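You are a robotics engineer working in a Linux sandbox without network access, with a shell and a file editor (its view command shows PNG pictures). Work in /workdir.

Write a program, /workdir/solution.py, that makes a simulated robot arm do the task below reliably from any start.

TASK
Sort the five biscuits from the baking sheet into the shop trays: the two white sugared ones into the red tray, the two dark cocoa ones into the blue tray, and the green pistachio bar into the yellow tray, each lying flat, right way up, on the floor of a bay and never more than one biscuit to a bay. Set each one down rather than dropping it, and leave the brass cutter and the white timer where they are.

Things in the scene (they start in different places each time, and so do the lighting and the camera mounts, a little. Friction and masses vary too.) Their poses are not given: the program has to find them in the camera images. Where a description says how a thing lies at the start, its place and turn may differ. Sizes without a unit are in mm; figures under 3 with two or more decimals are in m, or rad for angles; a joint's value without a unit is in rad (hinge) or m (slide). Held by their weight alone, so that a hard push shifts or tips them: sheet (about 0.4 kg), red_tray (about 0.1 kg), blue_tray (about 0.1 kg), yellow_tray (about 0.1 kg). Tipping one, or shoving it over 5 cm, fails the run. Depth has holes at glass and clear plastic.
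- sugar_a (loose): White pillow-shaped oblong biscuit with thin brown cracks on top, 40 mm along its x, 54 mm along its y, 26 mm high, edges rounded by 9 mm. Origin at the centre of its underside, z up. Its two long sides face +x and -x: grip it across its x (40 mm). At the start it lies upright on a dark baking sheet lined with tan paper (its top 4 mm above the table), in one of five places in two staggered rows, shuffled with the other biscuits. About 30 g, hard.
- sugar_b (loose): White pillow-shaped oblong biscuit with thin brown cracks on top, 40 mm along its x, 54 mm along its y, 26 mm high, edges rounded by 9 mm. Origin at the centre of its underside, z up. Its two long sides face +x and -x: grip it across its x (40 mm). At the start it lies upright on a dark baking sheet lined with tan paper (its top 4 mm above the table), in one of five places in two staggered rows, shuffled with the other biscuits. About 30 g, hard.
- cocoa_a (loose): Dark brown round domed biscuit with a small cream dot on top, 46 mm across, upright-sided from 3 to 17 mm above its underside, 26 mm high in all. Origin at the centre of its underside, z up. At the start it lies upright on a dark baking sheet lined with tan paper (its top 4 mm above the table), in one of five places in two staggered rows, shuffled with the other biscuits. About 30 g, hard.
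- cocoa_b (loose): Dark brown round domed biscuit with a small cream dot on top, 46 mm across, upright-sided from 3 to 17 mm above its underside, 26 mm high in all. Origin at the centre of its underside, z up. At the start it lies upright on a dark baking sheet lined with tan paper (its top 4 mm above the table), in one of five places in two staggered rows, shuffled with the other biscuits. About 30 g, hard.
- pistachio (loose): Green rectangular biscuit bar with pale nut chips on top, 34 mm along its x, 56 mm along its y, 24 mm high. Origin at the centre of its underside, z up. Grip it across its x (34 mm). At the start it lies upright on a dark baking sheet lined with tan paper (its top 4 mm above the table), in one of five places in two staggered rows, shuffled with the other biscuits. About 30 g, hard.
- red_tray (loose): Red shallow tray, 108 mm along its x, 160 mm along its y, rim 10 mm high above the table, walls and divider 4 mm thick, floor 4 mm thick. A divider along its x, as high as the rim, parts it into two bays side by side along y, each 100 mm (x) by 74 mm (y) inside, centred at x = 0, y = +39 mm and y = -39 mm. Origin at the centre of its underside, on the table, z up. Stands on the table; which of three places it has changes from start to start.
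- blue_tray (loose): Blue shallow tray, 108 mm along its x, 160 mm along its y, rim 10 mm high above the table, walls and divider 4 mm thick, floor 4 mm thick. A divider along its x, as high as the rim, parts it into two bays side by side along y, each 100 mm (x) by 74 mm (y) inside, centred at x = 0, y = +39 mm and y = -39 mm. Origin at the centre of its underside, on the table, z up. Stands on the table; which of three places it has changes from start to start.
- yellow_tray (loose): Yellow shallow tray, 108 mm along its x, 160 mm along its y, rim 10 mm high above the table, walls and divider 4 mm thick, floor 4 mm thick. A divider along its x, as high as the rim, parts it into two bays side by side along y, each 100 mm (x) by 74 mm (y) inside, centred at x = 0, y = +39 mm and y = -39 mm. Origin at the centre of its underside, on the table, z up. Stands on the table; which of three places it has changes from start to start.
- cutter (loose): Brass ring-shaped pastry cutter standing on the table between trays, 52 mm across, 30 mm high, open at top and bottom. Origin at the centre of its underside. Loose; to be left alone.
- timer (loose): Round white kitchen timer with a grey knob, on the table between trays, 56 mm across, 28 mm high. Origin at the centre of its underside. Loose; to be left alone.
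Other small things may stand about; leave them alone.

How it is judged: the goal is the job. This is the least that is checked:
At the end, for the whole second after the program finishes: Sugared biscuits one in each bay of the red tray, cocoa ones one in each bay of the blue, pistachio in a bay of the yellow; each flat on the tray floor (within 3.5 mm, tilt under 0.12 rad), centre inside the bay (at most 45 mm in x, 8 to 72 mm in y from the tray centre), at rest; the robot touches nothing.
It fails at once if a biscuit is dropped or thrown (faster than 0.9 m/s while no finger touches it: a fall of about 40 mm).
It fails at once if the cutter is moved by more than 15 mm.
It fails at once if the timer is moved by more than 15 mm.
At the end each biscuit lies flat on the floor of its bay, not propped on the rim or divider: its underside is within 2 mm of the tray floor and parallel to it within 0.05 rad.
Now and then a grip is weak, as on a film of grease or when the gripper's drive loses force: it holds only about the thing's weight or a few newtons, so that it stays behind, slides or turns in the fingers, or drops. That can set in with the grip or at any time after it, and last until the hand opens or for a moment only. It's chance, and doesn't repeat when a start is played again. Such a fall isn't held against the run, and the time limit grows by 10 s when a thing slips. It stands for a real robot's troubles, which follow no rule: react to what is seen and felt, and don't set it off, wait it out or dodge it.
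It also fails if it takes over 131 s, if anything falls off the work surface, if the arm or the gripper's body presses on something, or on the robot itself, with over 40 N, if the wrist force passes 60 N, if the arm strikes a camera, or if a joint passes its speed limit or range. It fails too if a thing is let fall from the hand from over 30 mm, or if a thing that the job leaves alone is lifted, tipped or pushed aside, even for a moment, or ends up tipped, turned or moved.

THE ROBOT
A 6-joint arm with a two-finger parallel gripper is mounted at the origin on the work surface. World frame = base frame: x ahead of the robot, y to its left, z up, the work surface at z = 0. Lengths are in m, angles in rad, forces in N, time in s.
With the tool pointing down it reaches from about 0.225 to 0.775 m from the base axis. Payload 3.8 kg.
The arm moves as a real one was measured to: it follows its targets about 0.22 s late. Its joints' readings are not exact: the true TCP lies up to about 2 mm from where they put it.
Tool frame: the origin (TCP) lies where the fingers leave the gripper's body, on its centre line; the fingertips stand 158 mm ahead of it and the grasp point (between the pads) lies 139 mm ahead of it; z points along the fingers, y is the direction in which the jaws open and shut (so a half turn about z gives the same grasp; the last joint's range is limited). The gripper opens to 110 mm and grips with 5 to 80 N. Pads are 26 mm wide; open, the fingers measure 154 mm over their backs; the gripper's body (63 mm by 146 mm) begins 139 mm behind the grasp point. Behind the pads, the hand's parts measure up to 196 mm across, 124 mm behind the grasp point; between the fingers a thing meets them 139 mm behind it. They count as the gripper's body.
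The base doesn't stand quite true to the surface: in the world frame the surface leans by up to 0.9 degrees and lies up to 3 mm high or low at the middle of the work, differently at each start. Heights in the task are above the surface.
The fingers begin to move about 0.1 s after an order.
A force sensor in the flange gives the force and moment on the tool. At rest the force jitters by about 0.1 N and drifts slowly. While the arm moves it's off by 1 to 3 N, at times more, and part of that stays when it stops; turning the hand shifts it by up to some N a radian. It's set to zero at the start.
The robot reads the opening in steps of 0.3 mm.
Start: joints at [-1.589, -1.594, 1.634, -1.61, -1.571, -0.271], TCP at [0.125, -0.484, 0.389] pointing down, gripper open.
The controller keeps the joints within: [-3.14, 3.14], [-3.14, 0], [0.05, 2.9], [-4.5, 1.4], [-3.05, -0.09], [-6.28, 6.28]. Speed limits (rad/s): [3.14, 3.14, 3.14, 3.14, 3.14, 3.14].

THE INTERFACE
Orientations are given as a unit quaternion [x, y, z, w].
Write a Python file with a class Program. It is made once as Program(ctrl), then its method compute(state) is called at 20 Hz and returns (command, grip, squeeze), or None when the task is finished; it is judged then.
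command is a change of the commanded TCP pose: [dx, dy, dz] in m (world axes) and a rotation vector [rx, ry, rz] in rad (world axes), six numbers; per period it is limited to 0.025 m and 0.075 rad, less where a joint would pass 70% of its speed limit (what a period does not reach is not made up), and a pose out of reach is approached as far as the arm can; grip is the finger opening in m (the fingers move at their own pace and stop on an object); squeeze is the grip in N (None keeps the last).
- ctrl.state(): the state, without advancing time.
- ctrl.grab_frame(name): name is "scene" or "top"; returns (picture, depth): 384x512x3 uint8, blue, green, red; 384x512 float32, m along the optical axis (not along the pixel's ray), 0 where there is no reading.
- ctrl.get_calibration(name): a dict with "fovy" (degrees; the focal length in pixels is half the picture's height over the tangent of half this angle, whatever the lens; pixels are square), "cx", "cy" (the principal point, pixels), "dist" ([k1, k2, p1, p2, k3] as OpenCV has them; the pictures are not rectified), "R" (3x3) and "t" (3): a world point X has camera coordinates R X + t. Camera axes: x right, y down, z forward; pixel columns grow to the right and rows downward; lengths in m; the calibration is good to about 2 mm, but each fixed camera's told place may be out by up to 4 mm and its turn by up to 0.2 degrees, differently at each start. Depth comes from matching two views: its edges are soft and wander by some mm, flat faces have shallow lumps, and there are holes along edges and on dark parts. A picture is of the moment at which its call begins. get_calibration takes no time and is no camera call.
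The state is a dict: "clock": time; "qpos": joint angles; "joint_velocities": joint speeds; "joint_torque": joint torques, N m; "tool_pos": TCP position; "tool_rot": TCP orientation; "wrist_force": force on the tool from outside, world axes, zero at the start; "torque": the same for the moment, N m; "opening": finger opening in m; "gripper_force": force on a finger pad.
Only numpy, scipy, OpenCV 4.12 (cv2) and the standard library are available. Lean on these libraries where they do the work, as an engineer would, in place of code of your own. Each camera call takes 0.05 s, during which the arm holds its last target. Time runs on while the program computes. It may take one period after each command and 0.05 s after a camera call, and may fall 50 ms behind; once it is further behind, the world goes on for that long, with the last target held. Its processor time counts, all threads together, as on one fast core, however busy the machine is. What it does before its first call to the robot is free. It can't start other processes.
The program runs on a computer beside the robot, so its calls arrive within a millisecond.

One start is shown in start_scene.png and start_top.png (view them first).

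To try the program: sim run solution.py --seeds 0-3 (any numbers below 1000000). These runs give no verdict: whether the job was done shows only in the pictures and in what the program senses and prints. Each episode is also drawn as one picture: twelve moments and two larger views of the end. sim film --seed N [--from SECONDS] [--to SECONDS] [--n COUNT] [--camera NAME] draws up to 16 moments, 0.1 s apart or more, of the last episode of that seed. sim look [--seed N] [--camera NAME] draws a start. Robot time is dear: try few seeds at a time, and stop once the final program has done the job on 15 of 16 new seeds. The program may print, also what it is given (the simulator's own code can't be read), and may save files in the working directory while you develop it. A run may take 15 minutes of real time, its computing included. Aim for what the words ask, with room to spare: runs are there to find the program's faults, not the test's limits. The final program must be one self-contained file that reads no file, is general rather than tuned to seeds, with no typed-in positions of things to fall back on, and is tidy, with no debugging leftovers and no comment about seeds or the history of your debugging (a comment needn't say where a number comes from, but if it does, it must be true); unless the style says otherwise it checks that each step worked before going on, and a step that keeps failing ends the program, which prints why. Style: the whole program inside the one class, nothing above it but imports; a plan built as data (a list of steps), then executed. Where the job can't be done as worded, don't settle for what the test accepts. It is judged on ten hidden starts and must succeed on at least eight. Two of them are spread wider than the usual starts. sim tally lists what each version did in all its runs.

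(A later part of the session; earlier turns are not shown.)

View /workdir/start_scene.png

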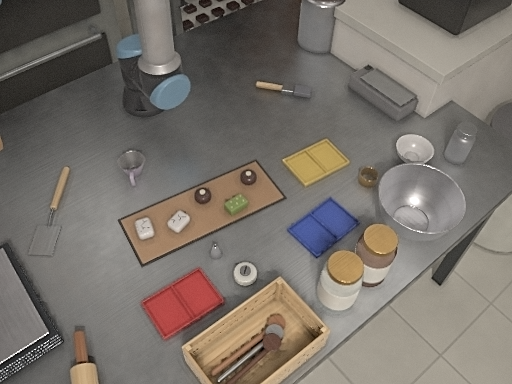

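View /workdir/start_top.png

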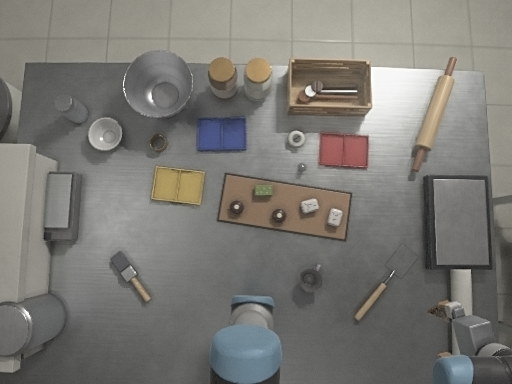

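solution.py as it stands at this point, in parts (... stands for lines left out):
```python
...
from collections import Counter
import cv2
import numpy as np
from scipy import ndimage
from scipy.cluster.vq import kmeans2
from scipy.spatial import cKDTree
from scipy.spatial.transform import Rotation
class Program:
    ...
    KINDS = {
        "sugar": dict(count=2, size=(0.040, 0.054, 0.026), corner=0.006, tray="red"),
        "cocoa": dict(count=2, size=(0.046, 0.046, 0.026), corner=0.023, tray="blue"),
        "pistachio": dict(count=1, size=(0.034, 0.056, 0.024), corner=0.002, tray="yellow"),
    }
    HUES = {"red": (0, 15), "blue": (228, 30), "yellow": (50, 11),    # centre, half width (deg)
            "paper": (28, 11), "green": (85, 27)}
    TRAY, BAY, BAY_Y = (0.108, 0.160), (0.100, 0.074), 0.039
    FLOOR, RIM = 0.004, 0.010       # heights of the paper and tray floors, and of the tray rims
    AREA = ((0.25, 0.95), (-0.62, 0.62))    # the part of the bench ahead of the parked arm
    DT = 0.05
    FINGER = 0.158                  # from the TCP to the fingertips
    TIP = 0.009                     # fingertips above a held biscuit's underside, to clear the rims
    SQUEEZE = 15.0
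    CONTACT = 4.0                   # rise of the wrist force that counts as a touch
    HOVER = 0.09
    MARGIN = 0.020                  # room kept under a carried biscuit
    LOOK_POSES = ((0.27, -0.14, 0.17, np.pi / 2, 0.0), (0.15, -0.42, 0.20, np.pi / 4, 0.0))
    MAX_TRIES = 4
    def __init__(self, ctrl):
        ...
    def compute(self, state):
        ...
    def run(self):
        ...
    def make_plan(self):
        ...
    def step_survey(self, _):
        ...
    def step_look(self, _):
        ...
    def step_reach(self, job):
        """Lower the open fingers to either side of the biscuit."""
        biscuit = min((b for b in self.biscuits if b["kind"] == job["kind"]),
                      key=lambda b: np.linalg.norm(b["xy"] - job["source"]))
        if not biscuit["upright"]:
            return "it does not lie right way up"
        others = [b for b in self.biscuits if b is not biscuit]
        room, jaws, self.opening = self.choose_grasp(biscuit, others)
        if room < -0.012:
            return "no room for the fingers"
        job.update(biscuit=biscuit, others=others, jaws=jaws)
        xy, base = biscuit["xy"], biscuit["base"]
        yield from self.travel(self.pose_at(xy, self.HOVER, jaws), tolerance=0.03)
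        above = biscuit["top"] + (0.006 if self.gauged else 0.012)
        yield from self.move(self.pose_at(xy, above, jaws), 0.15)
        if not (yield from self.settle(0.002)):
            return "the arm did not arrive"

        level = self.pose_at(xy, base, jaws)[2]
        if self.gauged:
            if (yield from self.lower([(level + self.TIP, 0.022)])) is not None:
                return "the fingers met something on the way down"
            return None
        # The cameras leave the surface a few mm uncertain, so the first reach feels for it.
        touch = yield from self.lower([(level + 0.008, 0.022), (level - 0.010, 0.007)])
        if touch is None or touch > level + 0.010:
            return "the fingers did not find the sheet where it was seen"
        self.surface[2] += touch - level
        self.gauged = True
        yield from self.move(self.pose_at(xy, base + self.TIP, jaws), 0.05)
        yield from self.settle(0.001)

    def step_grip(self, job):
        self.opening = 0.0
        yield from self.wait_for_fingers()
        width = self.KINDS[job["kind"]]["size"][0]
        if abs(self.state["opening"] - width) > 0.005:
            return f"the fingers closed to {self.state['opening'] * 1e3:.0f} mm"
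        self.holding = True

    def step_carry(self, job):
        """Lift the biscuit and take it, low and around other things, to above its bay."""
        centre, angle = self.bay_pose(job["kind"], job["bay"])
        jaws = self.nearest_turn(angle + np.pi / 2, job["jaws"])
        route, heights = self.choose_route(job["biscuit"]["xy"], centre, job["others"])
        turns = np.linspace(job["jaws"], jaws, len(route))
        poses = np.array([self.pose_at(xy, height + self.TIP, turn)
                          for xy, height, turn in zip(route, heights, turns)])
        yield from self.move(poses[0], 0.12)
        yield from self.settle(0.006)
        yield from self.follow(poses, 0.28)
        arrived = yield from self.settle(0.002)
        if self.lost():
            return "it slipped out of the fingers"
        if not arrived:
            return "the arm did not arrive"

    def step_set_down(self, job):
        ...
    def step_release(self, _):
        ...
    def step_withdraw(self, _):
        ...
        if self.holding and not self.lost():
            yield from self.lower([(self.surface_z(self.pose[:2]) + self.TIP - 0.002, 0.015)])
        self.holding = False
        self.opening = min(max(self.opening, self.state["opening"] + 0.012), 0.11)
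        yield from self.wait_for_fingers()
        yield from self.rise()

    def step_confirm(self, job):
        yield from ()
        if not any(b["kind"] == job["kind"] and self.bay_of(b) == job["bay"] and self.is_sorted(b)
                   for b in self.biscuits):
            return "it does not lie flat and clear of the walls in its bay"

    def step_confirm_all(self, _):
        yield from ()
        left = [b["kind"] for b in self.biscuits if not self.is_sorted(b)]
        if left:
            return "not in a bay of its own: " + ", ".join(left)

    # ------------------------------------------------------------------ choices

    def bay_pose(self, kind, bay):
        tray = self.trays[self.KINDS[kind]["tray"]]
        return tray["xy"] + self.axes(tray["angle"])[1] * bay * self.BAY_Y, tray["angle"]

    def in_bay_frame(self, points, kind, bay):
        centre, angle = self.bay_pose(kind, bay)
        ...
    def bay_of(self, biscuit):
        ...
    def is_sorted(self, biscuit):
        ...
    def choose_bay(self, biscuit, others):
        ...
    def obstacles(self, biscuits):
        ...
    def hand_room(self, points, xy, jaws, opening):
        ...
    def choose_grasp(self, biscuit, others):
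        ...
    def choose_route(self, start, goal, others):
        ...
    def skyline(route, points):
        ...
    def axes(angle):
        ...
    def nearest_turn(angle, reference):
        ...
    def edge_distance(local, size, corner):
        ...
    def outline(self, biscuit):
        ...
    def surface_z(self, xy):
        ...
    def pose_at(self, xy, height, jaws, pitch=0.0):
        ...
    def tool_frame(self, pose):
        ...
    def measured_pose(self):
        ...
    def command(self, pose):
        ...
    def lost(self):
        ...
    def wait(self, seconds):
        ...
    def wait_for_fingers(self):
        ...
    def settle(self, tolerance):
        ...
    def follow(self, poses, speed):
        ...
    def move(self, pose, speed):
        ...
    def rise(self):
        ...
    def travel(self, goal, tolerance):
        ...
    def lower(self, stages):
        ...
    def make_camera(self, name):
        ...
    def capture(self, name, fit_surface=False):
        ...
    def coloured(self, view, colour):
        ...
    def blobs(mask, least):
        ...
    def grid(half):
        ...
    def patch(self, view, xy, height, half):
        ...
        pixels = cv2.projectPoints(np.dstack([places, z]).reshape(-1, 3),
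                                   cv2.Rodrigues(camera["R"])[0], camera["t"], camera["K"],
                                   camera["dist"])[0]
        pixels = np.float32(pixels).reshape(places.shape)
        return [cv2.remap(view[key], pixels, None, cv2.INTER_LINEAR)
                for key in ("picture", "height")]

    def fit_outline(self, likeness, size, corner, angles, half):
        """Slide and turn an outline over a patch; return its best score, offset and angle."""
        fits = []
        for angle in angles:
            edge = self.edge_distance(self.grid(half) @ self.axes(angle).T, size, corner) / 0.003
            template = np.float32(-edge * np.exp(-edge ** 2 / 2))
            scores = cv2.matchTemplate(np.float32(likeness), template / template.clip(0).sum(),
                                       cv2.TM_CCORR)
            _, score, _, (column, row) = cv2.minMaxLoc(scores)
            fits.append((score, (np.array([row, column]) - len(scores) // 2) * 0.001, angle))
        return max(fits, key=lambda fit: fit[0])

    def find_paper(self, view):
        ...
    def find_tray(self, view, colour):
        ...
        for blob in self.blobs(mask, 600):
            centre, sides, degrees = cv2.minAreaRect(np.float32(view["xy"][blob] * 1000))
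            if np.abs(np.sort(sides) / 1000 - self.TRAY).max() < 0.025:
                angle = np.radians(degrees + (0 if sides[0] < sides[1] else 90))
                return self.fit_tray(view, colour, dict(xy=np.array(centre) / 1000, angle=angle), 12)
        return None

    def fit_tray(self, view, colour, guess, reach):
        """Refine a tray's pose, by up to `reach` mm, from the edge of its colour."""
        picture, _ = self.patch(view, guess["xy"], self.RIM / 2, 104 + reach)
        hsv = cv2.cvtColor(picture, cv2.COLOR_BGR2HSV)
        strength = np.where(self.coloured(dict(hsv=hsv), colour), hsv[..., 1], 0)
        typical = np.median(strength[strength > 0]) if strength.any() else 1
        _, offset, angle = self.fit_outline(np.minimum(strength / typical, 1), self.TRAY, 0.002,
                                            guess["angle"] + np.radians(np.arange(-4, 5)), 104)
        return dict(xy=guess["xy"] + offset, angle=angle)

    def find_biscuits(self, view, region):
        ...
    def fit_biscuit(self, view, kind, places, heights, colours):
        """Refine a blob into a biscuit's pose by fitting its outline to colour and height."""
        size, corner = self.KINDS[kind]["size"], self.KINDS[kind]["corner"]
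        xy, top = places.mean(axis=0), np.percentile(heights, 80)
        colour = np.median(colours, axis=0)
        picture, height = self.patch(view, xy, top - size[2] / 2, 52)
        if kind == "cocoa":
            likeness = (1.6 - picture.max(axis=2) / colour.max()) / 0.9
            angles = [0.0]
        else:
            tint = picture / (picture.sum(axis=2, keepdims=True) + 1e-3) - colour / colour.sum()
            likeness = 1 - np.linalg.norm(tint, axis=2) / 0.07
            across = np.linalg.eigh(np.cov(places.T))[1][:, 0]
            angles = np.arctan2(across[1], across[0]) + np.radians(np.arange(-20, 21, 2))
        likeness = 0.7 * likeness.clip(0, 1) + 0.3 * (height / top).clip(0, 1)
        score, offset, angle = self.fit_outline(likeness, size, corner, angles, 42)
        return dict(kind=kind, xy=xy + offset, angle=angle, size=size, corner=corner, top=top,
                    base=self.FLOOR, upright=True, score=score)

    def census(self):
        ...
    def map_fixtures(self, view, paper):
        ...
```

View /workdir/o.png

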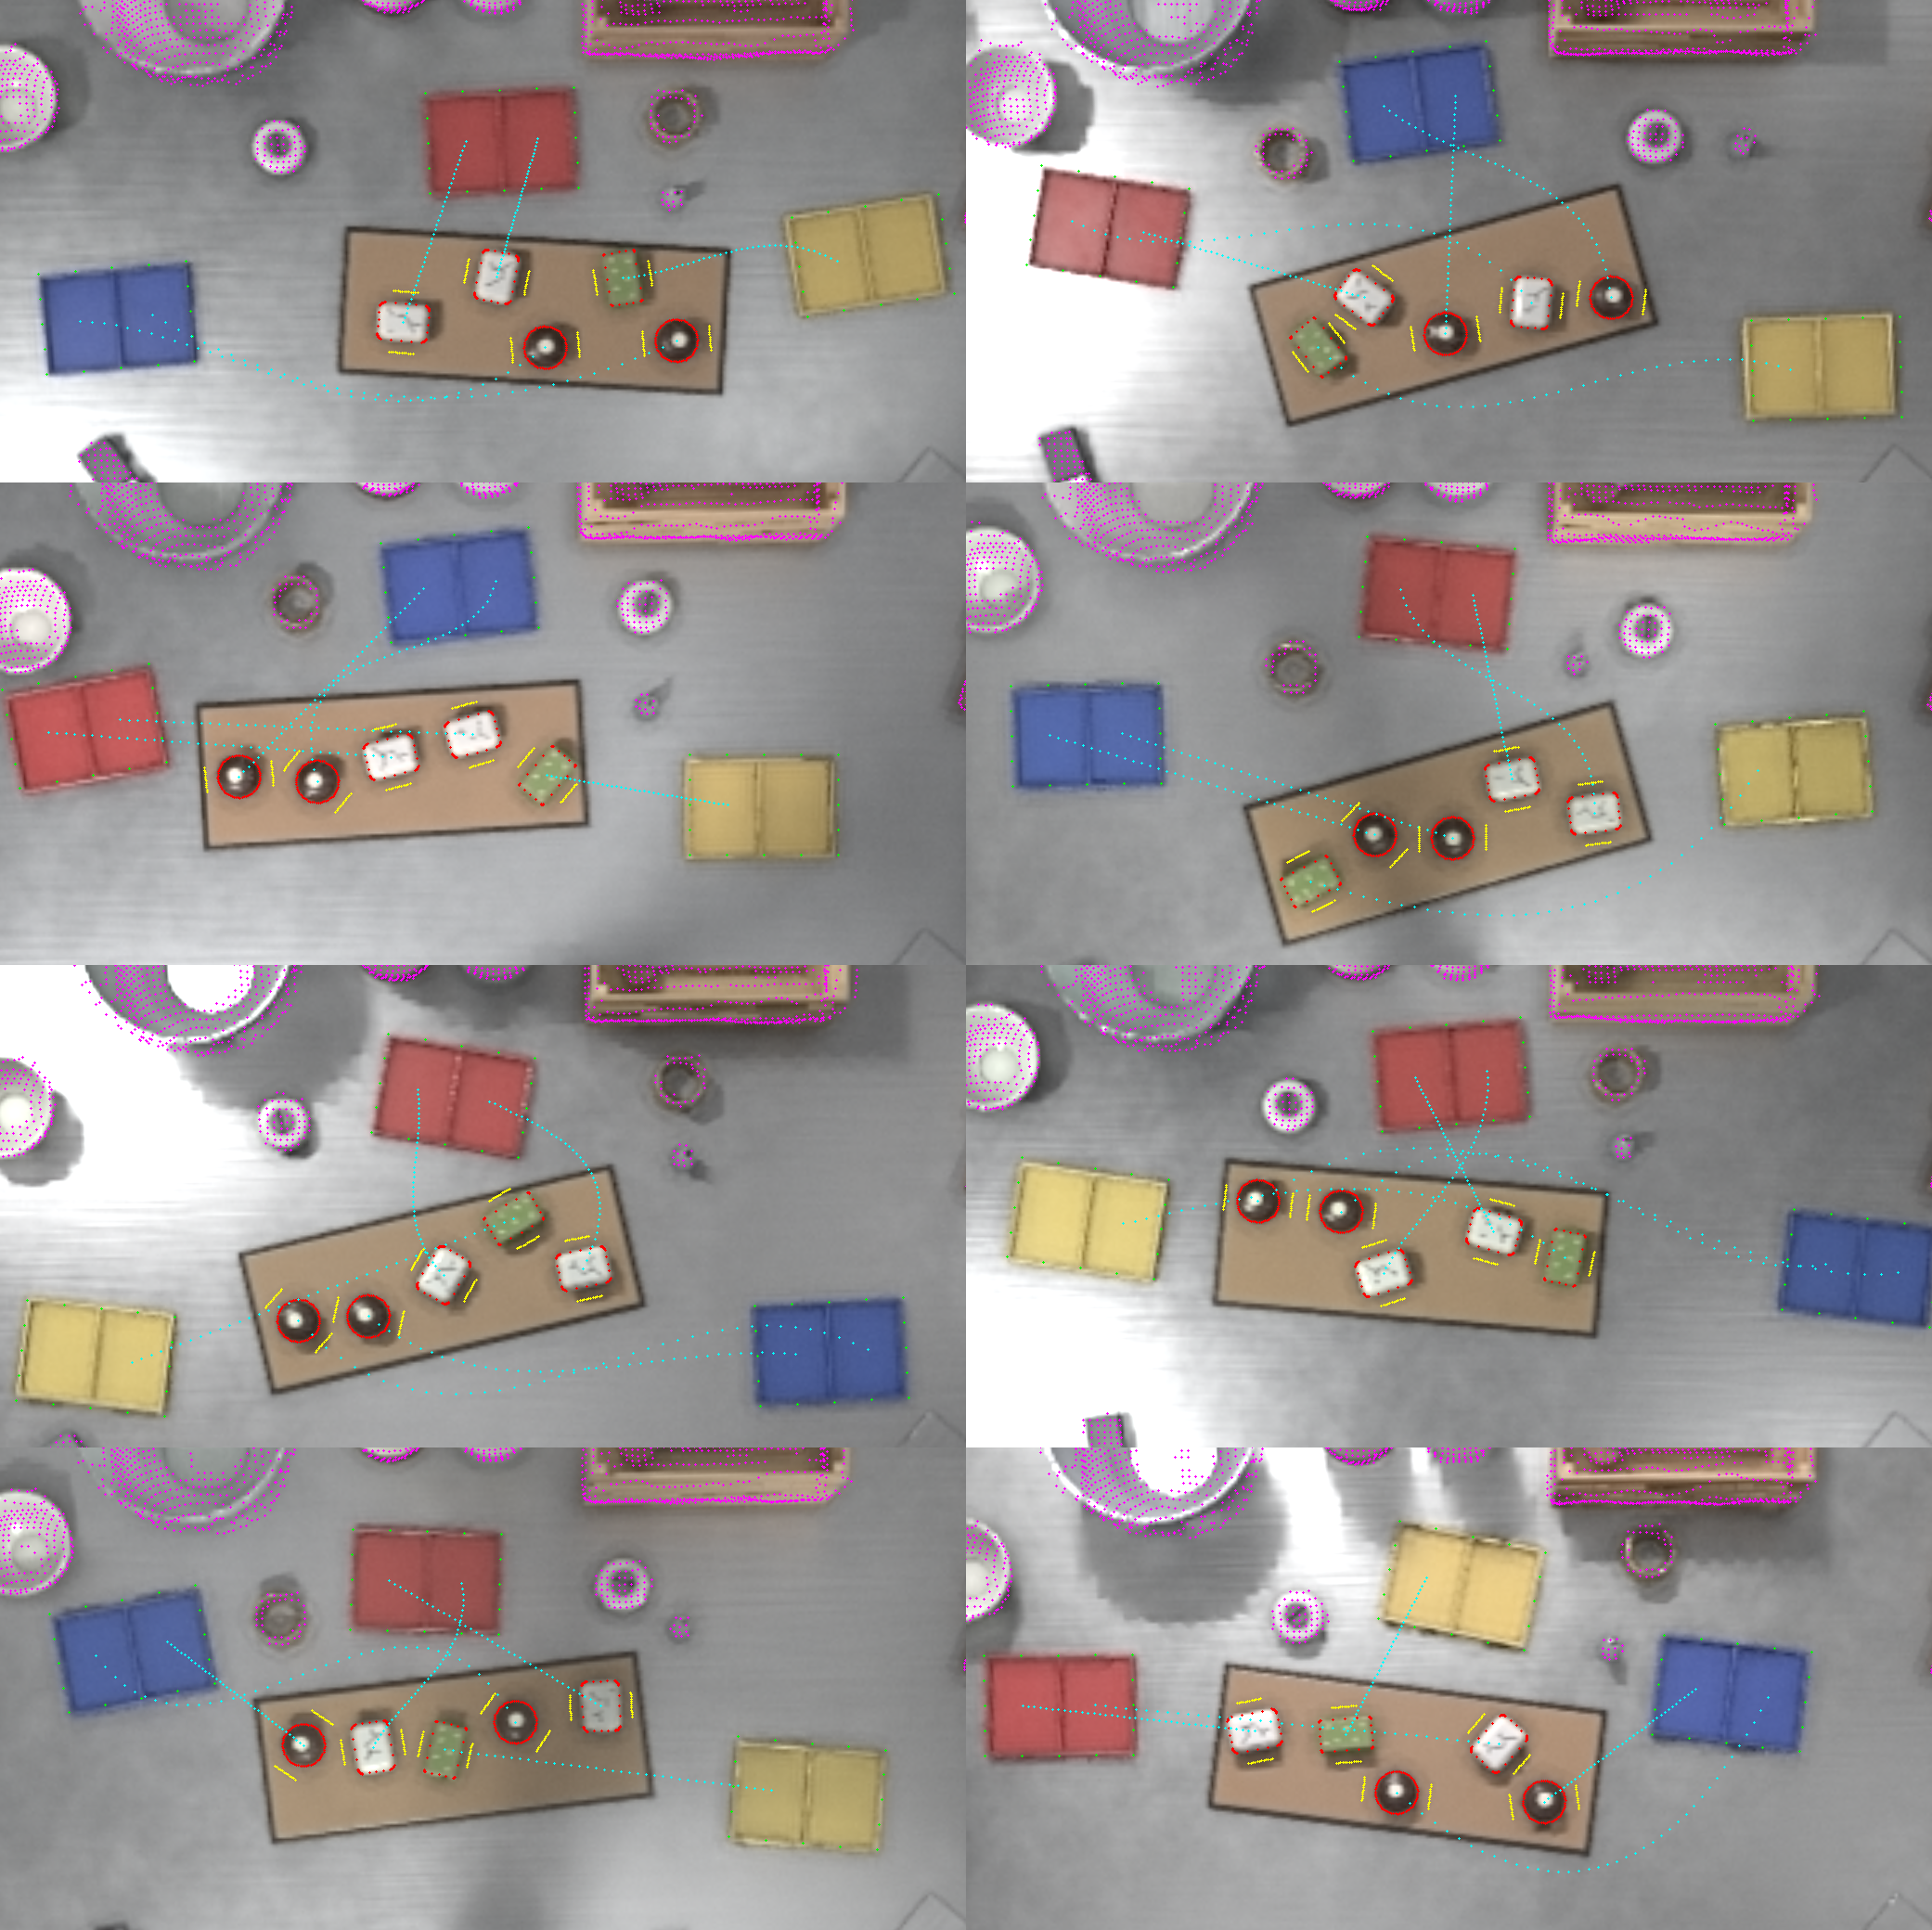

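```bash
cd /workdir; python3 - <<'E'
s=open('solution.py').read()
a=s.index('        hsv = cv2.cvtColor(picture, cv2.COLOR_BGR2HSV)\n        strength');b=s.index('        return dict(xy=guess["xy"] + offset')
s=s[:a]+'''        tinted = self.coloured(dict(hsv=cv2.cvtColor(picture, cv2.COLOR_BGR2HSV)), colour)
        if not tinted.any():
            return guess
        chroma = picture - picture.mean(axis=2, keepdims=True)
        typical = np.median(chroma[tinted], axis=0)
        likeness = 1 - np.linalg.norm(chroma - typical, axis=2) / np.linalg.norm(typical)
        angles = guess["angle"] + np.radians(np.arange(-4, 5))
        _, offset, angle = self.fit_outline(likeness.clip(0, 0.8), self.TRAY, 0.002, angles, 104, 0.005)
'''+s[b:]
s=s.replace('angles, half):','angles, half, blur):').replace('size, corner) / 0.003','size, corner) / blur').replace('corner, angles, 42)','corner, angles, 42, 0.003)')
s=s.replace('def fit_tray(self, view, colour, guess','def fit_tray(self, view, colour, guess')
open('solution.py','w').write(s)
E
OMP_NUM_THREADS=1 python3 off.py | grep -E 'survey|gaps'
cat > devtail.py <<'E'

import pickle, os, time
Base = Program
class Program(Base):
    def __init__(s, ctrl):
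        s.log=[]; s.cur=''; s.frames=[]; s.ev=[]
        s.id=f"{time.time():.2f}"
        for n in dir(Base):
            if n.startswith('step_'): setattr(s,n,s.wrap(n[5:],getattr(s,n)))
        super().__init__(ctrl)
    def wrap(s,n,f):
        def g(job):
            s.cur=n; t=s.state['clock']
            r=yield from f(job)
            x=''
            if n=='survey' and r is None: x=f"shift {(s.shift*1e3).round(1)} z0 {s.surface[2]*1e3:.1f}"
            if n=='reach': x=f"{job['kind']} z0 {s.surface[2]*1e3:.1f}"
            if n=='grip': x=f"{s.state['opening']*1e3:.1f}/{s.state['gripper_force']:.0f}N"
            if n=='set_down': x=f"touch {(s.pose[2]-s.surface_z(s.pose[:2])-s.FLOOR-s.TIP)*1e3:.1f} {'felt' if job.get('touch') else 'NOTFELT'} {s.state['opening']*1e3:.1f}/{s.state['gripper_force']:.0f}N"
            if n=='confirm':
                b=min([b for b in s.biscuits if b['kind']==job['kind']],key=lambda b:np.abs(s.in_bay_frame(b['xy'],job['kind'],job['bay'])).sum())
                x=f"off {(s.in_bay_frame(b['xy'],job['kind'],job['bay'])*1e3).round()} top {b['top']*1e3:.0f} @{s.state['clock']:.0f}s"
            if x: s.ev.append(f"{n} {x}")
            if n in('confirm','survey','withdraw') or r: print(' | '.join(s.ev)); s.ev=[]
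            return r
        return g
    def capture(s,name,fit_surface=False):
        v=super().capture(name,fit_surface)
        s.frames.append((s.state['clock'],name,{k:(x.astype('f4') if k=='xy' else x) for k,x in v.items() if k!='camera'})); return v
    def compute(s,st):
        r=super().compute(st)
        s.log.append(dict(st,step=s.cur,cmd=s.pose.copy(),want=s.opening,holding=s.holding))
        if r is None or len(s.log)%400==0:
            d={k:v for k,v in s.__dict__.items() if not k.startswith('step_') and k not in('ctrl','script')}
            if r is not None: d={'log':s.log}
            pickle.dump(d,open(f'/workdir/logs/{s.id}.pkl','wb'))
            if r is None: print('log',s.id)
        return r
E
mkdir -p logs; cat solution.py devtail.py > dev.py; time sim run dev.py --seeds 0-1
```

```text
0 survey None 1.37 [0.5 0.5]
  gaps [array([ 1., -1.]), array([-2.,  3.]), array([1., 1.])] scores [0.3, 0.45, 0.54, 0.55, 0.58] [29, 30, 29, 30, 29]
1 survey None 1.34 [-3.5  1.5]
  gaps [array([-7.,  4.]), array([-8.,  3.]), array([-7.,  3.])] scores [0.38, 0.47, 0.41, 0.57, 0.6] [29, 30, 31, 29, 29]
2 survey None 1.17 [ 1. -1.]
  gaps [array([ 2., -2.]), array([ 2., -1.]), array([ 2., -3.])] scores [0.32, 0.47, 0.51, 0.61, 0.6] [27, 29, 30, 30, 30]
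3 survey None 1.13 [-1.5  0.5]
  gaps [array([-3.,  1.]), array([-4.,  2.]), array([-1., -1.])] scores [0.37, 0.52, 0.52, 0.51, 0.55] [27, 28, 27, 29, 30]
4 survey None 1.09 [0. 1.]
  gaps [array([0., 2.]), array([1., 2.]), array([0., 3.])] scores [0.35, 0.41, 0.42, 0.52, 0.57] [28, 28, 27, 29, 29]
5 survey None 1.11 [-1.  -0.5]
  gaps [array([-2., -1.]), array([-1., -1.]), array([-5.,  0.])] scores [0.35, 0.5, 0.45, 0.59, 0.56] [29, 28, 28, 30, 29]
6 survey None 1.03 [-1. -1.]
  gaps [array([-2., -2.]), array([-2., -4.]), array([0., 0.])] scores [0.32, 0.4, 0.44, 0.43, 0.53] [26, 29, 27, 30, 31]
7 survey None 1.11 [-1.5  2.5]
  gaps [array([-1.,  6.]), array([-3.,  4.]), array([-3.,  5.])] scores [0.36, 0.45, 0.44, 0.5, 0.58] [28, 30, 28, 28, 30]
seed 0: stopped at 69.22 s: the program stopped with an error, or used up its computing time (69.22 s, 1.27 s of it while the program computed)
  peaks (forces smoothed over 0.04 s; joint_speed as a share of its limit): {'wrist_N': 9.12, 'joint_speed': 0.38}
  printed:
    Traceback (most recent call last):
      File "/workdir/dev.py", line 661, in compute
        pickle.dump(d,open(f'/workdir/logs/{s.id}.pkl','wb'))
        ~~~~~~~~~~~^^^^^^^^^^^^^^^^^^^^^^^^^^^^^^^^^^^^^^^^^^
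    OSError: [Errno 27] File too large
    survey shift [0.  0.5] z0 6.7
    reach pistachio z0 4.8 | grip 32.2/15N | set_down touch 0.5 felt 32.2/15N | confirm off [-1. -2.] top 29 @14s
    reach cocoa z0 4.8 | grip 44.4/2N
    19.0 s, carry cocoa: it slipped out of the fingers
    
    reach cocoa z0 4.8 | grip 41.5/15N | set_down touch 0.3 felt 41.5/15N | confirm off [ 2. -1.] top 30 @33s
    reach cocoa z0 4.8 | grip 41.5/15N | set_down touch -0.0 felt 41.5/15N | confirm off [ 2. -2.] top 30 @47s
    reach sugar z0 4.8 | grip 38.5/15N | set_down touch 0.9 felt 38.5/15N | confirm off [ 1. -1.] top 29 @57s
    reach sugar z0 4.8 | grip 38.5/15N | set_down touch 1.1 felt 38.5/15N | confirm off [1. 1.] top 29 @69s
    Done at 69.1 s: all five biscuits are seen in their bays.
seed 1: ran (64.52 s, 1.22 s of it while the program computed)
  peaks (forces smoothed over 0.04 s; joint_speed as a share of its limit): {'wrist_N': 9.22, 'joint_speed': 0.56}
  printed:
    survey shift [ 1.  -0.5] z0 1.9
    reach pistachio z0 7.4 | grip 32.2/15N | set_down touch 0.4 felt 32.2/15N | confirm off [-3. -2.] top 28 @12s
    reach cocoa z0 7.4 | grip 42.8/15N | set_down touch 1.3 felt 42.8/15N | confirm off [1. 5.] top 29 @25s
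    reach cocoa z0 7.4 | grip 42.8/15N | set_down touch 1.1 felt 42.8/15N | confirm off [1. 3.] top 29 @37s
    reach sugar z0 7.4 | grip 38.5/15N | set_down touch 0.2 felt 38.5/15N | confirm off [4. 6.] top 29 @50s
    reach sugar z0 7.4 | grip 38.5/15N | set_down touch 0.0 felt 38.5/15N | confirm off [5. 5.] top 30 @63s
    Done at 62.9 s: all five biscuits are seen in their bays.
    log 1799220850.97
seed 0 drawn, picture: /workdir/pics/film_11_0.png
seed 1 drawn, picture: /workdir/pics/film_11_1.png
2 run

real	3m26.344s
user	0m0.036s
sys	0m0.013s
```

View /workdir/pics/film_11_1.png

```bash
cd /workdir; ls -la logs; sim film --help; python3 - <<'E'
import pickle,glob,numpy as np
d=pickle.load(open('logs/1799220850.97.pkl','rb'))
for l in d['log']:
    if 13<l['clock']<24: print(round(l['clock'],2),l['step'],(l['cmd'][:3]*1e3).round(1),round(l['tool_pos'][2]*1e3-158,1),l['wrist_force'].round(1),round(l['opening']*1e3,1),round(l['gripper_force'],1)) if l['step'] in('grip','set_down','release') or round(l['clock']*20)%4==0 else 0
E
```

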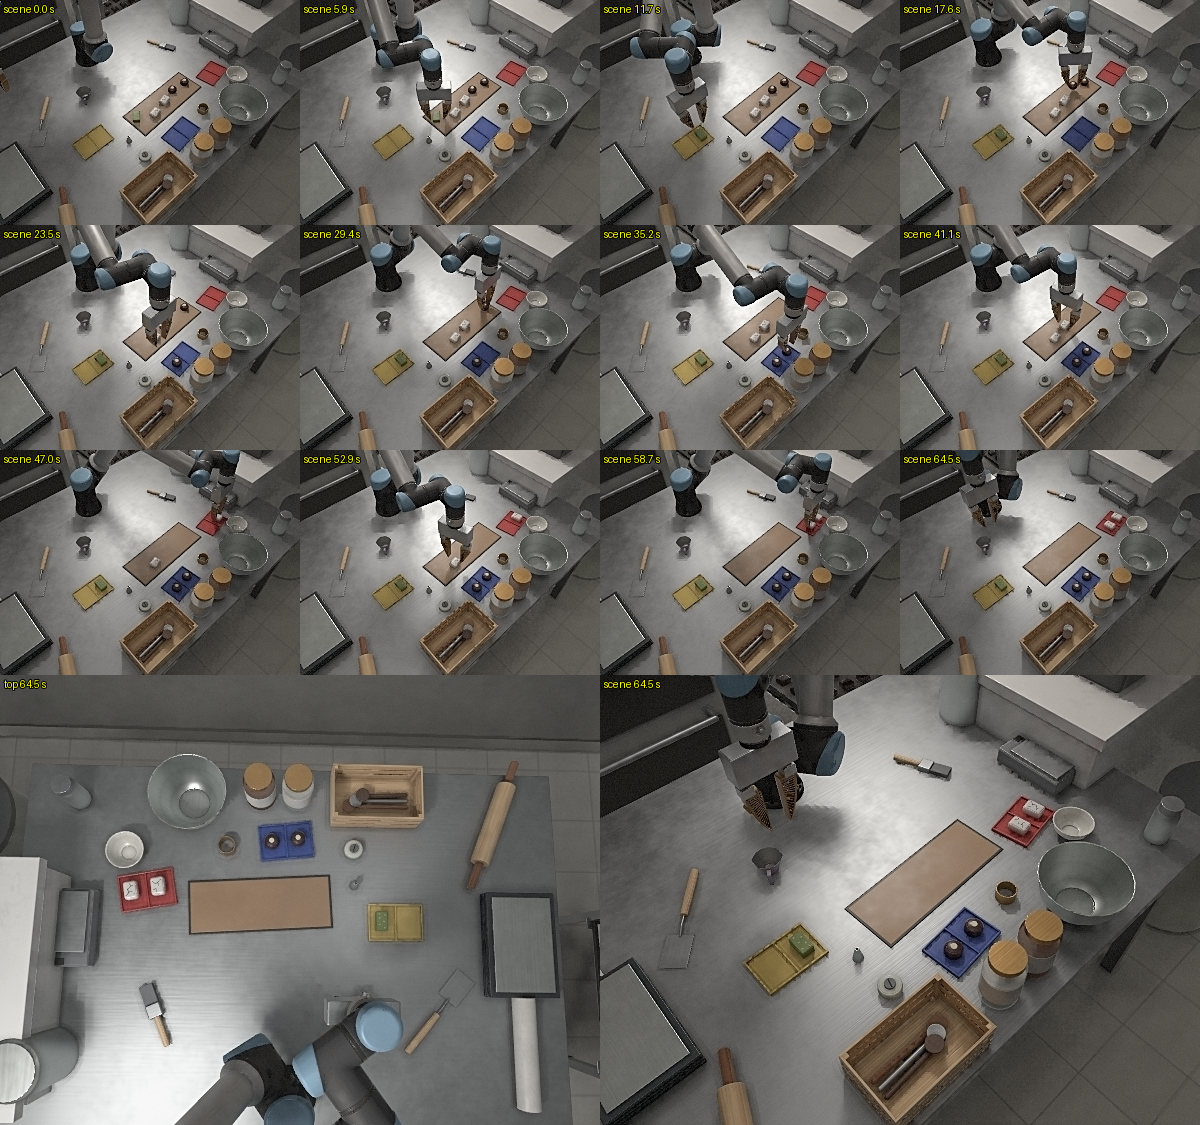

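```text
total 126844
drwxr-xr-x 2 agent agent     4096 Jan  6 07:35 .
drwxr-xr-x 5 agent agent     4096 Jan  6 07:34 ..
-rw-r--r-- 1 agent agent 67108864 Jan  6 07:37 1799220850.51.pkl
-rw-r--r-- 1 agent agent 62768825 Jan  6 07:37 1799220850.97.pkl
usage: sim film [-h] [--seed SEED] [--from START] [--to STOP] [--n N]
                [--camera CAMERA]

options:
  -h, --help       show this help message and exit
  --seed SEED
  --from START
  --to STOP
  --n N
  --camera CAMERA
13.01 reach [ 288.8 -114.9  163.8] 169.5 [2.  7.1 0.8] 65.3 0.0
13.21 reach [324.6 -67.2 151.9] 165.3 [2.3 7.9 1.7] 71.8 0.0
13.41 reach [370.7  -5.7 136.7] 155.8 [ 1.8  6.8 -0.6] 72.1 0.0
13.61 reach [419.6  59.5 120.5] 142.6 [ 2.6  5.7 -0.1] 72.1 0.0
13.81 reach [463.8 118.5 105.9] 127.7 [ 3.9  5.  -0.2] 72.1 0.0
14.01 reach [495.8 161.2  95.3] 112.9 [ 3.9  4.6 -0.2] 72.1 0.0
14.21 reach [508.2 177.7  91.2] 100.5 [3.4 4.9 0.9] 72.1 0.0
14.41 reach [508.2 177.7  82.6] 93.4 [3.2 5.5 0.2] 72.1 0.0
14.61 reach [508.2 177.7  56.6] 85.0 [3.2 4.6 0.8] 72.1 0.0
14.81 reach [508.2 177.7  36.9] 64.4 [ 3.   4.2 -0.1] 72.1 0.0
15.01 reach [508.2 177.7  35.8] 44.3 [ 2.9  3.1 -0. ] 72.1 0.0
15.21 reach [508.2 177.7  34.7] 37.3 [ 2.7  3.8 -0.2] 72.1 0.0
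15.41 reach [508.2 177.7  30.3] 35.2 [3.1 4.1 0.3] 72.1 0.0
15.61 reach [508.2 177.7  25.9] 31.6 [ 2.7  3.9 -0.1] 72.1 0.0
15.81 reach [508.2 177.7  21.5] 27.3 [ 2.9  4.5 -0.2] 72.1 0.0
16.01 reach [508.2 177.7  17.1] 22.9 [2.5 3.6 0.6] 72.1 0.0
16.21 reach [508.2 177.7  14.2] 18.6 [2.4 3.9 0.3] 72.1 0.0
16.41 reach [508.2 177.7  14.2] 15.3 [2.7 3.9 0.3] 72.1 0.0
16.56 grip [508.2 177.7  14.2] 14.5 [ 2.7  4.1 -0. ] 72.1 0.0
16.61 grip [508.2 177.7  14.2] 14.4 [2.6 4.1 0.4] 72.1 0.0
16.66 grip [508.2 177.7  14.2] 14.4 [2.7 4.3 0.4] 72.1 0.0
16.71 grip [508.2 177.7  14.2] 14.3 [2.6 4.2 0.3] 62.9 0.0
16.76 grip [508.2 177.7  14.2] 14.3 [1.8 3.  0.6] 46.1 0.6
16.81 grip [508.2 177.7  14.2] 14.3 [2.5 4.2 0.7] 42.8 15.0
16.86 grip [508.2 177.7  14.2] 14.3 [2.5 4.  0.7] 42.8 15.0
16.91 grip [508.2 177.7  14.2] 14.3 [2.4 3.9 0.7] 42.8 15.0
17.01 carry [508.2 177.7  18.1] 14.3 [2.4 3.9 0.8] 42.8 15.0
17.21 carry [508.2 177.7  38.1] 17.4 [ 2.5  4.9 -1.4] 42.8 15.0
17.41 carry [508.2 177.7  51.1] 32.1 [ 2.4  3.7 -1. ] 42.8 15.0
17.61 carry [508.9 177.9  51.1] 46.2 [ 2.3  4.4 -0.1] 42.8 15.0
17.81 carry [525.7 181.8  50.9] 50.2 [ 2.2  4.4 -0.2] 42.8 15.0
18.01 carry [561.  184.6  50.5] 50.9 [ 1.6  4.4 -0.6] 42.8 15.0
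18.21 carry [605.  167.9  49.9] 51.0 [ 2.2  5.5 -0.3] 42.8 15.0
18.41 carry [635.6 123.5  49.5] 50.5 [ 4.3  5.9 -0.5] 42.8 15.0
18.61 carry [654.7  71.7  49.2] 49.7 [3.5 8.2 0. ] 42.8 15.0
18.81 carry [674.9  26.   48.9] 49.3 [ 2.8  7.7 -0.1] 42.8 15.0
19.01 carry [701.   -2.8  48.5] 49.0 [ 1.8  8.  -0.7] 42.8 15.0
19.21 carry [721.2 -12.2  48.2] 48.8 [ 2.   8.  -0.4] 42.8 15.0
19.41 carry [724.1 -13.1  48.2] 48.4 [ 2.7  8.5 -0.5] 42.8 15.0
19.61 carry [724.1 -13.1  48.2] 48.1 [ 1.9  9.7 -0.3] 42.8 15.0
19.66 set_down [724.1 -13.1  46.9] 48.1 [ 1.4  9.8 -0.1] 42.8 15.0
19.71 set_down [724.1 -13.1  45.7] 48.1 [ 1.4  9.5 -0.2] 42.8 15.0
19.76 set_down [724.1 -13.1  44.4] 48.1 [ 1.7  9.7 -0.3] 42.8 15.0
19.81 set_down [724.1 -13.1  43.2] 47.8 [ 1.8  9.2 -0.2] 42.8 15.0
19.86 set_down [724.1 -13.1  41.9] 47.2 [ 1.8  9.4 -0.5] 42.8 15.0
19.91 set_down [724.1 -13.1  40.7] 46.5 [ 2.1  9.7 -0.3] 42.8 15.0
19.96 set_down [724.1 -13.1  39.4] 45.5 [1.9 9.9 0. ] 42.8 15.0
20.01 set_down [724.1 -13.1  38.2] 44.5 [ 2.   9.7 -0.3] 42.8 15.0
20.06 set_down [724.1 -13.1  36.9] 43.3 [ 1.2  9.9 -0.1] 42.8 15.0
20.11 set_down [724.1 -13.1  35.7] 42.2 [ 2.  10.  -0.4] 42.8 15.0
20.16 set_down [724.1 -13.1  34.4] 41.0 [ 2.  10.3  0. ] 42.8 15.0
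20.21 set_down [724.1 -13.1  33.2] 39.8 [ 1.9 10.   0.1] 42.8 15.0
20.26 set_down [724.1 -13.1  31.9] 38.5 [ 2.2  9.8 -0.4] 42.8 15.0
20.31 set_down [724.1 -13.1  30.7] 37.3 [ 2.2  9.8 -0.7] 42.8 15.0
20.36 set_down [724.1 -13.1  29.4] 36.1 [ 1.7 10.1 -0.4] 42.8 15.0
20.41 set_down [724.1 -13.1  28.2] 34.8 [ 2.2 10.  -0.4] 42.8 15.0
20.46 set_down [724.1 -13.1  26.9] 33.6 [ 2.7  9.6 -0.7] 42.8 15.0
20.51 set_down [724.1 -13.1  25.7] 32.3 [2.6 9.8 0. ] 42.8 15.0
20.56 set_down [724.1 -13.1  24.4] 31.1 [2.3 9.3 0.1] 42.8 15.0
20.61 set_down [724.1 -13.1  23.2] 29.8 [ 2.1  9.  -0. ] 42.8 15.0
20.66 set_down [724.1 -13.1  21.9] 28.6 [2.2 8.9 0.1] 42.8 15.0
20.71 set_down [724.1 -13.1  20.7] 27.3 [2.2 9.4 0.5] 42.8 15.0
20.76 set_down [724.1 -13.1  19.4] 26.1 [1.8 9.2 0.3] 42.8 15.0
20.81 set_down [724.1 -13.1  18.2] 24.8 [2.  9.2 0.2] 42.8 15.0
20.86 set_down [724.1 -13.1  16.9] 23.6 [ 2.   9.3 -0.5] 42.8 15.0
20.91 set_down [724.1 -13.1  15.7] 22.3 [ 1.7  9.4 -0.5] 42.8 15.0
20.96 set_down [724.1 -13.1  14.4] 21.1 [ 2.2  9.9 -0.3] 42.8 15.0
21.01 set_down [724.1 -13.1  14.3] 19.8 [ 2.5 10.2  0.1] 42.8 15.0
21.06 set_down [724.1 -13.1  13.9] 18.6 [2.1 9.3 0.2] 42.8 15.0
21.11 set_down [724.1 -13.1  13.5] 17.4 [ 2.3  9.5 -0.2] 42.8 15.0
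21.16 set_down [724.1 -13.1  13.1] 16.4 [ 2.6  9.6 -0.6] 42.8 15.0
21.21 set_down [724.1 -13.1  12.7] 15.6 [ 2.6  9.5 -0.4] 42.8 15.0
21.26 set_down [724.1 -13.1  12.3] 14.9 [ 2.4  9.9 -0.4] 42.8 15.0
21.31 set_down [724.1 -13.1  11.9] 14.3 [ 2.3  9.9 -0.1] 42.8 15.0
21.36 set_down [724.1 -13.1  11.5] 13.8 [ 2.2  9.8 -0.3] 42.8 15.0
21.41 set_down [724.1 -13.1  11.1] 13.3 [ 2.3  9.7 -0. ] 42.8 15.0
21.46 set_down [724.1 -13.1  10.7] 12.9 [ 1.9 10.   0.3] 42.8 15.0
21.51 set_down [724.1 -13.1  10.3] 12.5 [2.  9.7 2. ] 42.8 15.0
21.56 set_down [724.1 -13.1  14.9] 12.3 [1.3 9.9 5.7] 42.8 15.0
21.61 set_down [724.1 -13.1  12.6] 12.2 [1.  9.8 7.5] 42.8 15.0
21.66 set_down [724.1 -13.1  12.6] 12.2 [ 1.5 10.   5.8] 42.8 15.0
21.71 set_down [724.1 -13.1  12.6] 12.4 [2.1 9.8 1. ] 42.8 15.0
21.76 release [724.1 -13.1  12.6] 12.5 [ 2.2 10.   0.5] 42.8 15.0
21.81 release [724.1 -13.1  12.6] 12.5 [2.4 9.7 0.4] 42.8 15.0
21.86 release [724.1 -13.1  12.6] 12.5 [ 2.2 10.2  0.4] 42.8 15.0
21.91 release [724.1 -13.1  12.6] 12.5 [2.1 9.8 0.3] 49.6 0.0
21.96 release [724.1 -13.1  12.6] 12.6 [2.2 9.9 0.4] 52.8 0.0
22.01 release [724.1 -13.1  12.6] 12.6 [2.3 9.9 0.3] 54.2 0.0
22.06 release [724.1 -13.1  12.6] 12.6 [2.  9.9 0.2] 54.5 0.0
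22.11 release [724.1 -13.1  12.6] 12.6 [ 2.2 10.   0.3] 54.7 0.0
22.16 release [724.1 -13.1  12.6] 12.6 [2.2 9.9 0.3] 54.7 0.0
22.21 release [724.1 -13.1  14.1] 12.6 [2.2 9.9 0.3] 54.7 0.0
22.26 release [724.1 -13.1  18.3] 12.6 [ 2.3 10.1  0.3] 54.7 0.0
22.31 release [724.1 -13.1  24.7] 12.7 [ 2.3  9.8 -0. ] 54.7 0.0
22.36 release [724.1 -13.1  32.7] 13.1 [ 2.2  9.8 -0.3] 54.7 0.0
22.41 release [724.1 -13.1  41.7] 14.5 [ 2.   9.8 -0.9] 54.7 0.0
22.46 release [724.1 -13.1  51.3] 17.3 [ 2.7  9.3 -1.2] 54.7 0.0
22.51 release [724.1 -13.1  60.9] 21.5 [ 2.   9.1 -0.6] 54.7 0.0
22.56 release [724.1 -13.1  69.9] 27.1 [ 2.7  9.9 -0.7] 54.7 0.0
22.61 release [724.1 -13.1  77.9] 34.0 [ 2.4  9.8 -0.6] 54.7 0.0
22.66 release [724.1 -13.1  84.3] 41.7 [ 2.5  8.9 -0.1] 54.7 0.0
22.71 release [724.1 -13.1  88.5] 49.9 [ 2.1  9.2 -0.5] 54.7 0.0
22.76 release [724.1 -13.1  90. ] 58.1 [2.3 9.3 0.8] 54.7 0.0
22.81 look [723.  -13.4  90.2] 65.9 [ 2.4 10.   0.4] 54.7 0.0
23.01 look [698.9 -20.1  94.4] 85.1 [ 3.  10.3  0.7] 54.7 0.0
23.21 look [649.5 -33.9 103.1] 92.5 [ 4.5 10.  -0.1] 54.7 0.0
23.41 look [582.7 -52.6 114.9] 101.2 [ 3.1 10.2  0.6] 54.7 0.0
23.61 look [506.8 -73.8 128.3] 112.9 [3.  9.4 0.5] 54.7 0.0
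23.81 look [429.8 -95.3 141.8] 126.5 [2.8 8.  0. ] 54.7 0.0
```

```bash
cd /workdir; rm logs/*; python3 - <<'E'
s=open('solution.py').read()
s=s.replace('''[(level + 0.008, 0.022), (level - 0.010, 0.007)])
        if touch is None or touch > level + 0.010:''','''[(level + 0.009, 0.022), (level - 0.012, 0.007)])
        if touch is None or touch > level + 0.012:''')
a=s.index('    def step_grip');b=s.index('    def step_carry')
s=s[:a]+'''    def step_grip(self, job):
        """Close on the biscuit; open and close again if the pads report a feeble squeeze."""
        wide = self.opening
        for _ in range(self.MAX_TRIES):
            self.opening = 0.0
            yield from self.wait_for_fingers()
            if not -0.008 < self.state["opening"] - job["biscuit"]["size"][0] < 0.004:
                return f"the fingers closed to {self.state['opening'] * 1e3:.0f} mm"
            if self.state["gripper_force"] > self.SQUEEZE / 2:
                self.holding = True
                return None
            print(f"{self.state['clock']:.1f} s, weak grip on {job['kind']}: gripping again")
            self.opening = wide
            yield from self.wait_for_fingers()
        return "the grip stays weak"

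'''+s[b:]
a=s.index('    def step_confirm(');b=s.index('    def step_confirm_all')
s=s[:a]+'''    def step_confirm(self, job):
        """Check the biscuit just set down, and learn the camera's error from where it lies."""
        yield from ()
        centre, angle = self.bay_pose(job["kind"], job["bay"])
        biscuit = self.nearest_biscuit(job["kind"], centre)
        jaws = self.axes(angle)[1]      # along the jaws the grip has centred it exactly
        miss = (biscuit["xy"] - centre) @ jaws
        if job["touch"] is not None and biscuit["upright"] and abs(miss) < 0.018:
            self.shift = self.shift - 0.6 * miss * jaws
        if not self.is_sorted(biscuit):
            return "it does not lie flat and clear of the walls in its bay"

'''+s[b:]
s=s.replace('''        biscuit = min((b for b in self.biscuits if b["kind"] == job["kind"]),
                      key=lambda b: np.linalg.norm(b["xy"] - job["source"]))
''','''        biscuit = self.nearest_biscuit(job["kind"], job["source"])
''')
s=s.replace('''    def bay_pose(self''','''    def nearest_biscuit(self, kind, xy):
        return min((b for b in self.biscuits if b["kind"] == kind),
                   key=lambda b: np.linalg.norm(b["xy"] - xy))

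    def bay_pose(self''')
open('solution.py','w').write(s)
s=open('devtail.py').read()
s=s.replace("{k:(x.astype('f4') if k=='xy' else x) for k,x in v.items() if k!='camera'}","{k:(x.astype('f4') if k=='xy' else x.astype('f2') if k in('picture','height') else x) for k,x in v.items() if k not in('camera','hsv')}")
s=s.replace("if r is None or len(s.log)%400==0:","if r is None:").replace("            if r is not None: d={'log':s.log}\n","            d['frames']=d['frames'][-12:]\n")
open('devtail.py','w').write(s)
E
cat solution.py devtail.py > dev.py; time sim run dev.py --seeds 2-9
```

```text
seed 2: ran (65.14 s, 1.34 s of it while the program computed)
  peaks (forces smoothed over 0.04 s; joint_speed as a share of its limit): {'wrist_N': 9.02, 'joint_speed': 0.45}
  printed:
    survey shift [-3.5  1.5] z0 0.1
    reach cocoa z0 -0.1 | grip 42.8/15N | set_down touch 0.5 felt 42.8/15N | confirm off [-2. -1.] top 27 @16s
    reach cocoa z0 -0.1 | grip 42.8/15N | set_down touch 1.5 felt 42.8/15N | confirm off [-0.  2.] top 27 @27s
    reach sugar z0 -0.1 | grip 38.5/15N | set_down touch 0.1 felt 38.5/15N | confirm off [-2. -2.] top 30 @40s
    reach sugar z0 -0.1 | grip 38.5/15N | set_down touch 0.4 felt 38.5/15N | confirm off [0. 0.] top 30 @52s
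    reach pistachio z0 -0.1 | grip 32.2/15N | set_down touch 1.2 felt 32.2/15N | confirm off [-0. -2.] top 29 @63s
    Done at 63.5 s: all five biscuits are seen in their bays.
    log 1799221090.76
seed 3: ran (65.96 s, 1.36 s of it while the program computed)
  peaks (forces smoothed over 0.04 s; joint_speed as a share of its limit): {'wrist_N': 9.53, 'joint_speed': 0.53}
  printed:
    survey shift [0.  1.5] z0 -7.2
    reach cocoa z0 -8.8 | grip 42.8/15N | set_down touch -0.9 felt 42.8/15N | confirm off [-3.  0.] top 29 @17s
    reach cocoa z0 -8.8 | grip 42.8/15N | set_down touch -0.5 felt 42.8/15N | confirm off [-1.  0.] top 29 @29s
    reach sugar z0 -8.8 | grip 38.5/15N | set_down touch 0.9 felt 38.5/15N | confirm off [-0.  1.] top 29 @40s
    reach sugar z0 -8.8 | grip 38.5/15N | set_down touch 1.0 felt 38.5/15N | confirm off [-0.  1.] top 29 @52s
    reach pistachio z0 -8.8 | grip 32.2/15N | set_down touch 0.9 felt 32.2/15N | confirm off [ 0. -0.] top 28 @64s
    Done at 64.3 s: all five biscuits are seen in their bays.
    log 1799221090.93
seed 4: ran (72.41 s, 1.56 s of it while the program computed)
  peaks (forces smoothed over 0.04 s; joint_speed as a share of its limit): {'wrist_N': 8.63, 'joint_speed': 0.67}
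  printed:
    survey shift [-1.5  0.5] z0 10.1
    reach pistachio z0 9.1 | grip 32.2/15N | set_down touch 0.8 felt 32.2/15N | confirm off [-4.  0.] top 27 @16s
    reach cocoa z0 9.1
    19.8 s, reach cocoa: the arm did not arrive
    
    reach cocoa z0 9.1 | grip 42.8/15N | set_down touch 1.4 felt 42.8/15N | confirm off [ 0. -2.] top 28 @34s
    reach cocoa z0 9.1 | grip 42.8/15N | set_down touch 1.3 felt 42.8/15N | confirm off [-1. -0.] top 29 @46s
    reach sugar z0 9.1 | grip 38.5/15N | set_down touch 1.5 felt 38.5/15N | confirm off [0. 0.] top 29 @59s
    reach sugar z0 9.1 | grip 38.5/15N | set_down touch 1.4 felt 38.5/15N | confirm off [ 0. -1.] top 31 @71s
    Done at 70.8 s: all five biscuits are seen in their bays.
    log 1799221091.10
seed 5: ran (84.71 s, 1.76 s of it while the program computed)
  peaks (forces smoothed over 0.04 s; joint_speed as a share of its limit): {'wrist_N': 8.0, 'joint_speed': 0.57}
  printed:
    survey shift [-1.  -0.5] z0 -2.2
    reach cocoa z0 0.8 | grip 42.8/15N
    9.0 s, carry cocoa: it slipped out of the fingers
    
    reach cocoa z0 0.8 | grip 41.5/15N
    17.1 s, carry cocoa: it slipped out of the fingers
    
    reach cocoa z0 0.8 | grip 41.5/15N | set_down touch 0.0 felt 41.5/15N | confirm off [3. 1.] top 29 @34s
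    reach cocoa z0 0.8 | grip 41.5/15N | set_down touch 0.0 felt 41.5/15N | confirm off [ 2. -1.] top 30 @47s
    reach sugar z0 0.8 | grip 38.5/15N | set_down touch 0.9 felt 38.5/15N | confirm off [ 1. -1.] top 30 @59s
    reach pistachio z0 0.8 | grip 32.2/15N | set_down touch 0.8 felt 32.2/15N | confirm off [-1. -4.] top 27 @71s
    reach sugar z0 0.8 | grip 38.5/15N | set_down touch 1.0 felt 38.5/15N | confirm off [-1. -3.] top 28 @83s
    Done at 83.0 s: all five biscuits are seen in their bays.
    log 1799221090.89
seed 6: ran (63.74 s, 1.34 s of it while the program computed)
  peaks (forces smoothed over 0.04 s; joint_speed as a share of its limit): {'wrist_N': 9.58, 'joint_speed': 0.41}
  printed:
    survey shift [-1. -1.] z0 9.0
    reach cocoa z0 8.4 | grip 42.8/15N | set_down touch 0.8 felt 42.8/15N | confirm off [-2. -1.] top 27 @17s
    reach cocoa z0 8.4 | grip 42.8/15N | set_down touch 0.7 felt 42.8/15N | confirm off [ 1. -1.] top 28 @29s
    reach sugar z0 8.4 | grip 38.5/15N | set_down touch 0.5 felt 38.5/15N | confirm off [-0.  0.] top 31 @40s
    reach pistachio z0 8.4 | grip 32.2/15N | set_down touch 0.3 felt 32.5/15N | confirm off [-2.  3.] top 27 @51s
    reach sugar z0 8.4 | grip 38.5/15N | set_down touch -4.0 NOTFELT 39.6/7N | confirm off [-1. -2.] top 31 @62s
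    Done at 62.0 s: all five biscuits are seen in their bays.
    log 1799221260.98
seed 7: ran (63.82 s, 1.32 s of it while the program computed)
  peaks (forces smoothed over 0.04 s; joint_speed as a share of its limit): {'wrist_N': 7.71, 'joint_speed': 0.62}
  printed:
    survey shift [-1.5  2.5] z0 -2.9
    reach pistachio z0 -1.4 | grip 32.2/15N | set_down touch 0.4 felt 32.2/15N | confirm off [-0. -1.] top 28 @15s
    reach cocoa z0 -1.4 | grip 42.8/15N | set_down touch 0.7 felt 42.8/15N | confirm off [ 0. -1.] top 30 @27s
    reach cocoa z0 -1.4 | grip 42.8/15N | set_down touch 0.7 felt 42.8/15N | confirm off [0. 1.] top 31 @37s
    reach sugar z0 -1.4 | grip 38.5/15N | set_down touch 0.8 felt 38.5/15N | confirm off [-4.  3.] top 28 @50s
    reach sugar z0 -1.4 | grip 38.5/15N | set_down touch 0.9 felt 38.5/15N | confirm off [-4. -0.] top 28 @62s
    Done at 62.1 s: all five biscuits are seen in their bays.
    log 1799221267.95
seed 8: ran (62.94 s, 1.14 s of it while the program computed)
  peaks (forces smoothed over 0.04 s; joint_speed as a share of its limit): {'wrist_N': 9.38, 'joint_speed': 0.47}
  printed:
    survey shift [2.5 0. ] z0 2.4
    reach cocoa z0 2.5 | grip 42.8/15N | set_down touch -0.2 felt 42.8/15N | confirm off [-1.  0.] top 28 @14s
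    reach pistachio z0 2.5 | grip 32.2/15N | set_down touch 1.2 felt 32.2/15N | confirm off [ 1. -3.] top 28 @26s
    reach cocoa z0 2.5 | grip 42.8/15N | set_down touch -0.3 felt 42.8/15N | confirm off [-1. -2.] top 29 @38s
    reach sugar z0 2.5 | grip 38.5/15N | set_down touch 1.6 felt 38.5/15N | confirm off [-2. -3.] top 29 @50s
    reach sugar z0 2.5 | grip 38.5/15N | set_down touch 0.8 felt 38.5/15N | confirm off [ 0. -1.] top 30 @61s
    Done at 61.4 s: all five biscuits are seen in their bays.
    log 1799221291.19
seed 9: ran (70.78 s, 1.27 s of it while the program computed)
  peaks (forces smoothed over 0.04 s; joint_speed as a share of its limit): {'wrist_N': 9.45, 'joint_speed': 0.58}
  printed:
    survey shift [-3.5  0. ] z0 5.7
    reach pistachio z0 5.5 | grip 32.2/15N | set_down touch -4.0 NOTFELT 33.3/7N | confirm off [-4.  2.] top 28 @19s
    reach cocoa z0 5.5 | grip 41.5/15N | set_down touch -4.0 NOTFELT 42.8/12N | confirm off [-0.  1.] top 29 @32s
    reach cocoa z0 5.5 | grip 41.5/15N | set_down touch 0.6 felt 41.5/15N | confirm off [1. 0.] top 26 @44s
    reach sugar z0 5.5 | grip 38.5/15N | set_down touch -0.3 felt 38.5/15N | confirm off [ 1. -5.] top 28 @57s
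    reach sugar z0 5.5 | grip 38.5/15N | set_down touch -0.4 felt 38.5/15N | confirm off [-0. -1.] top 29 @69s
    Done at 69.1 s: all five biscuits are seen in their bays.
    log 1799221368.16
seed 2 drawn, picture: /workdir/pics/film_19_2.png
seed 3 drawn, picture: /workdir/pics/film_19_3.png
seed 4 drawn, picture: /workdir/pics/film_19_4.png
seed 5 drawn, picture: /workdir/pics/film_19_5.png
seed 6 drawn, picture: /workdir/pics/film_19_6.png
seed 7 drawn, picture: /workdir/pics/film_19_7.png
seed 8 drawn, picture: /workdir/pics/film_19_8.png
seed 9 drawn, picture: /workdir/pics/film_19_9.png
8 run

real	8m0.877s
user	0m0.045s
sys	0m0.008s
```

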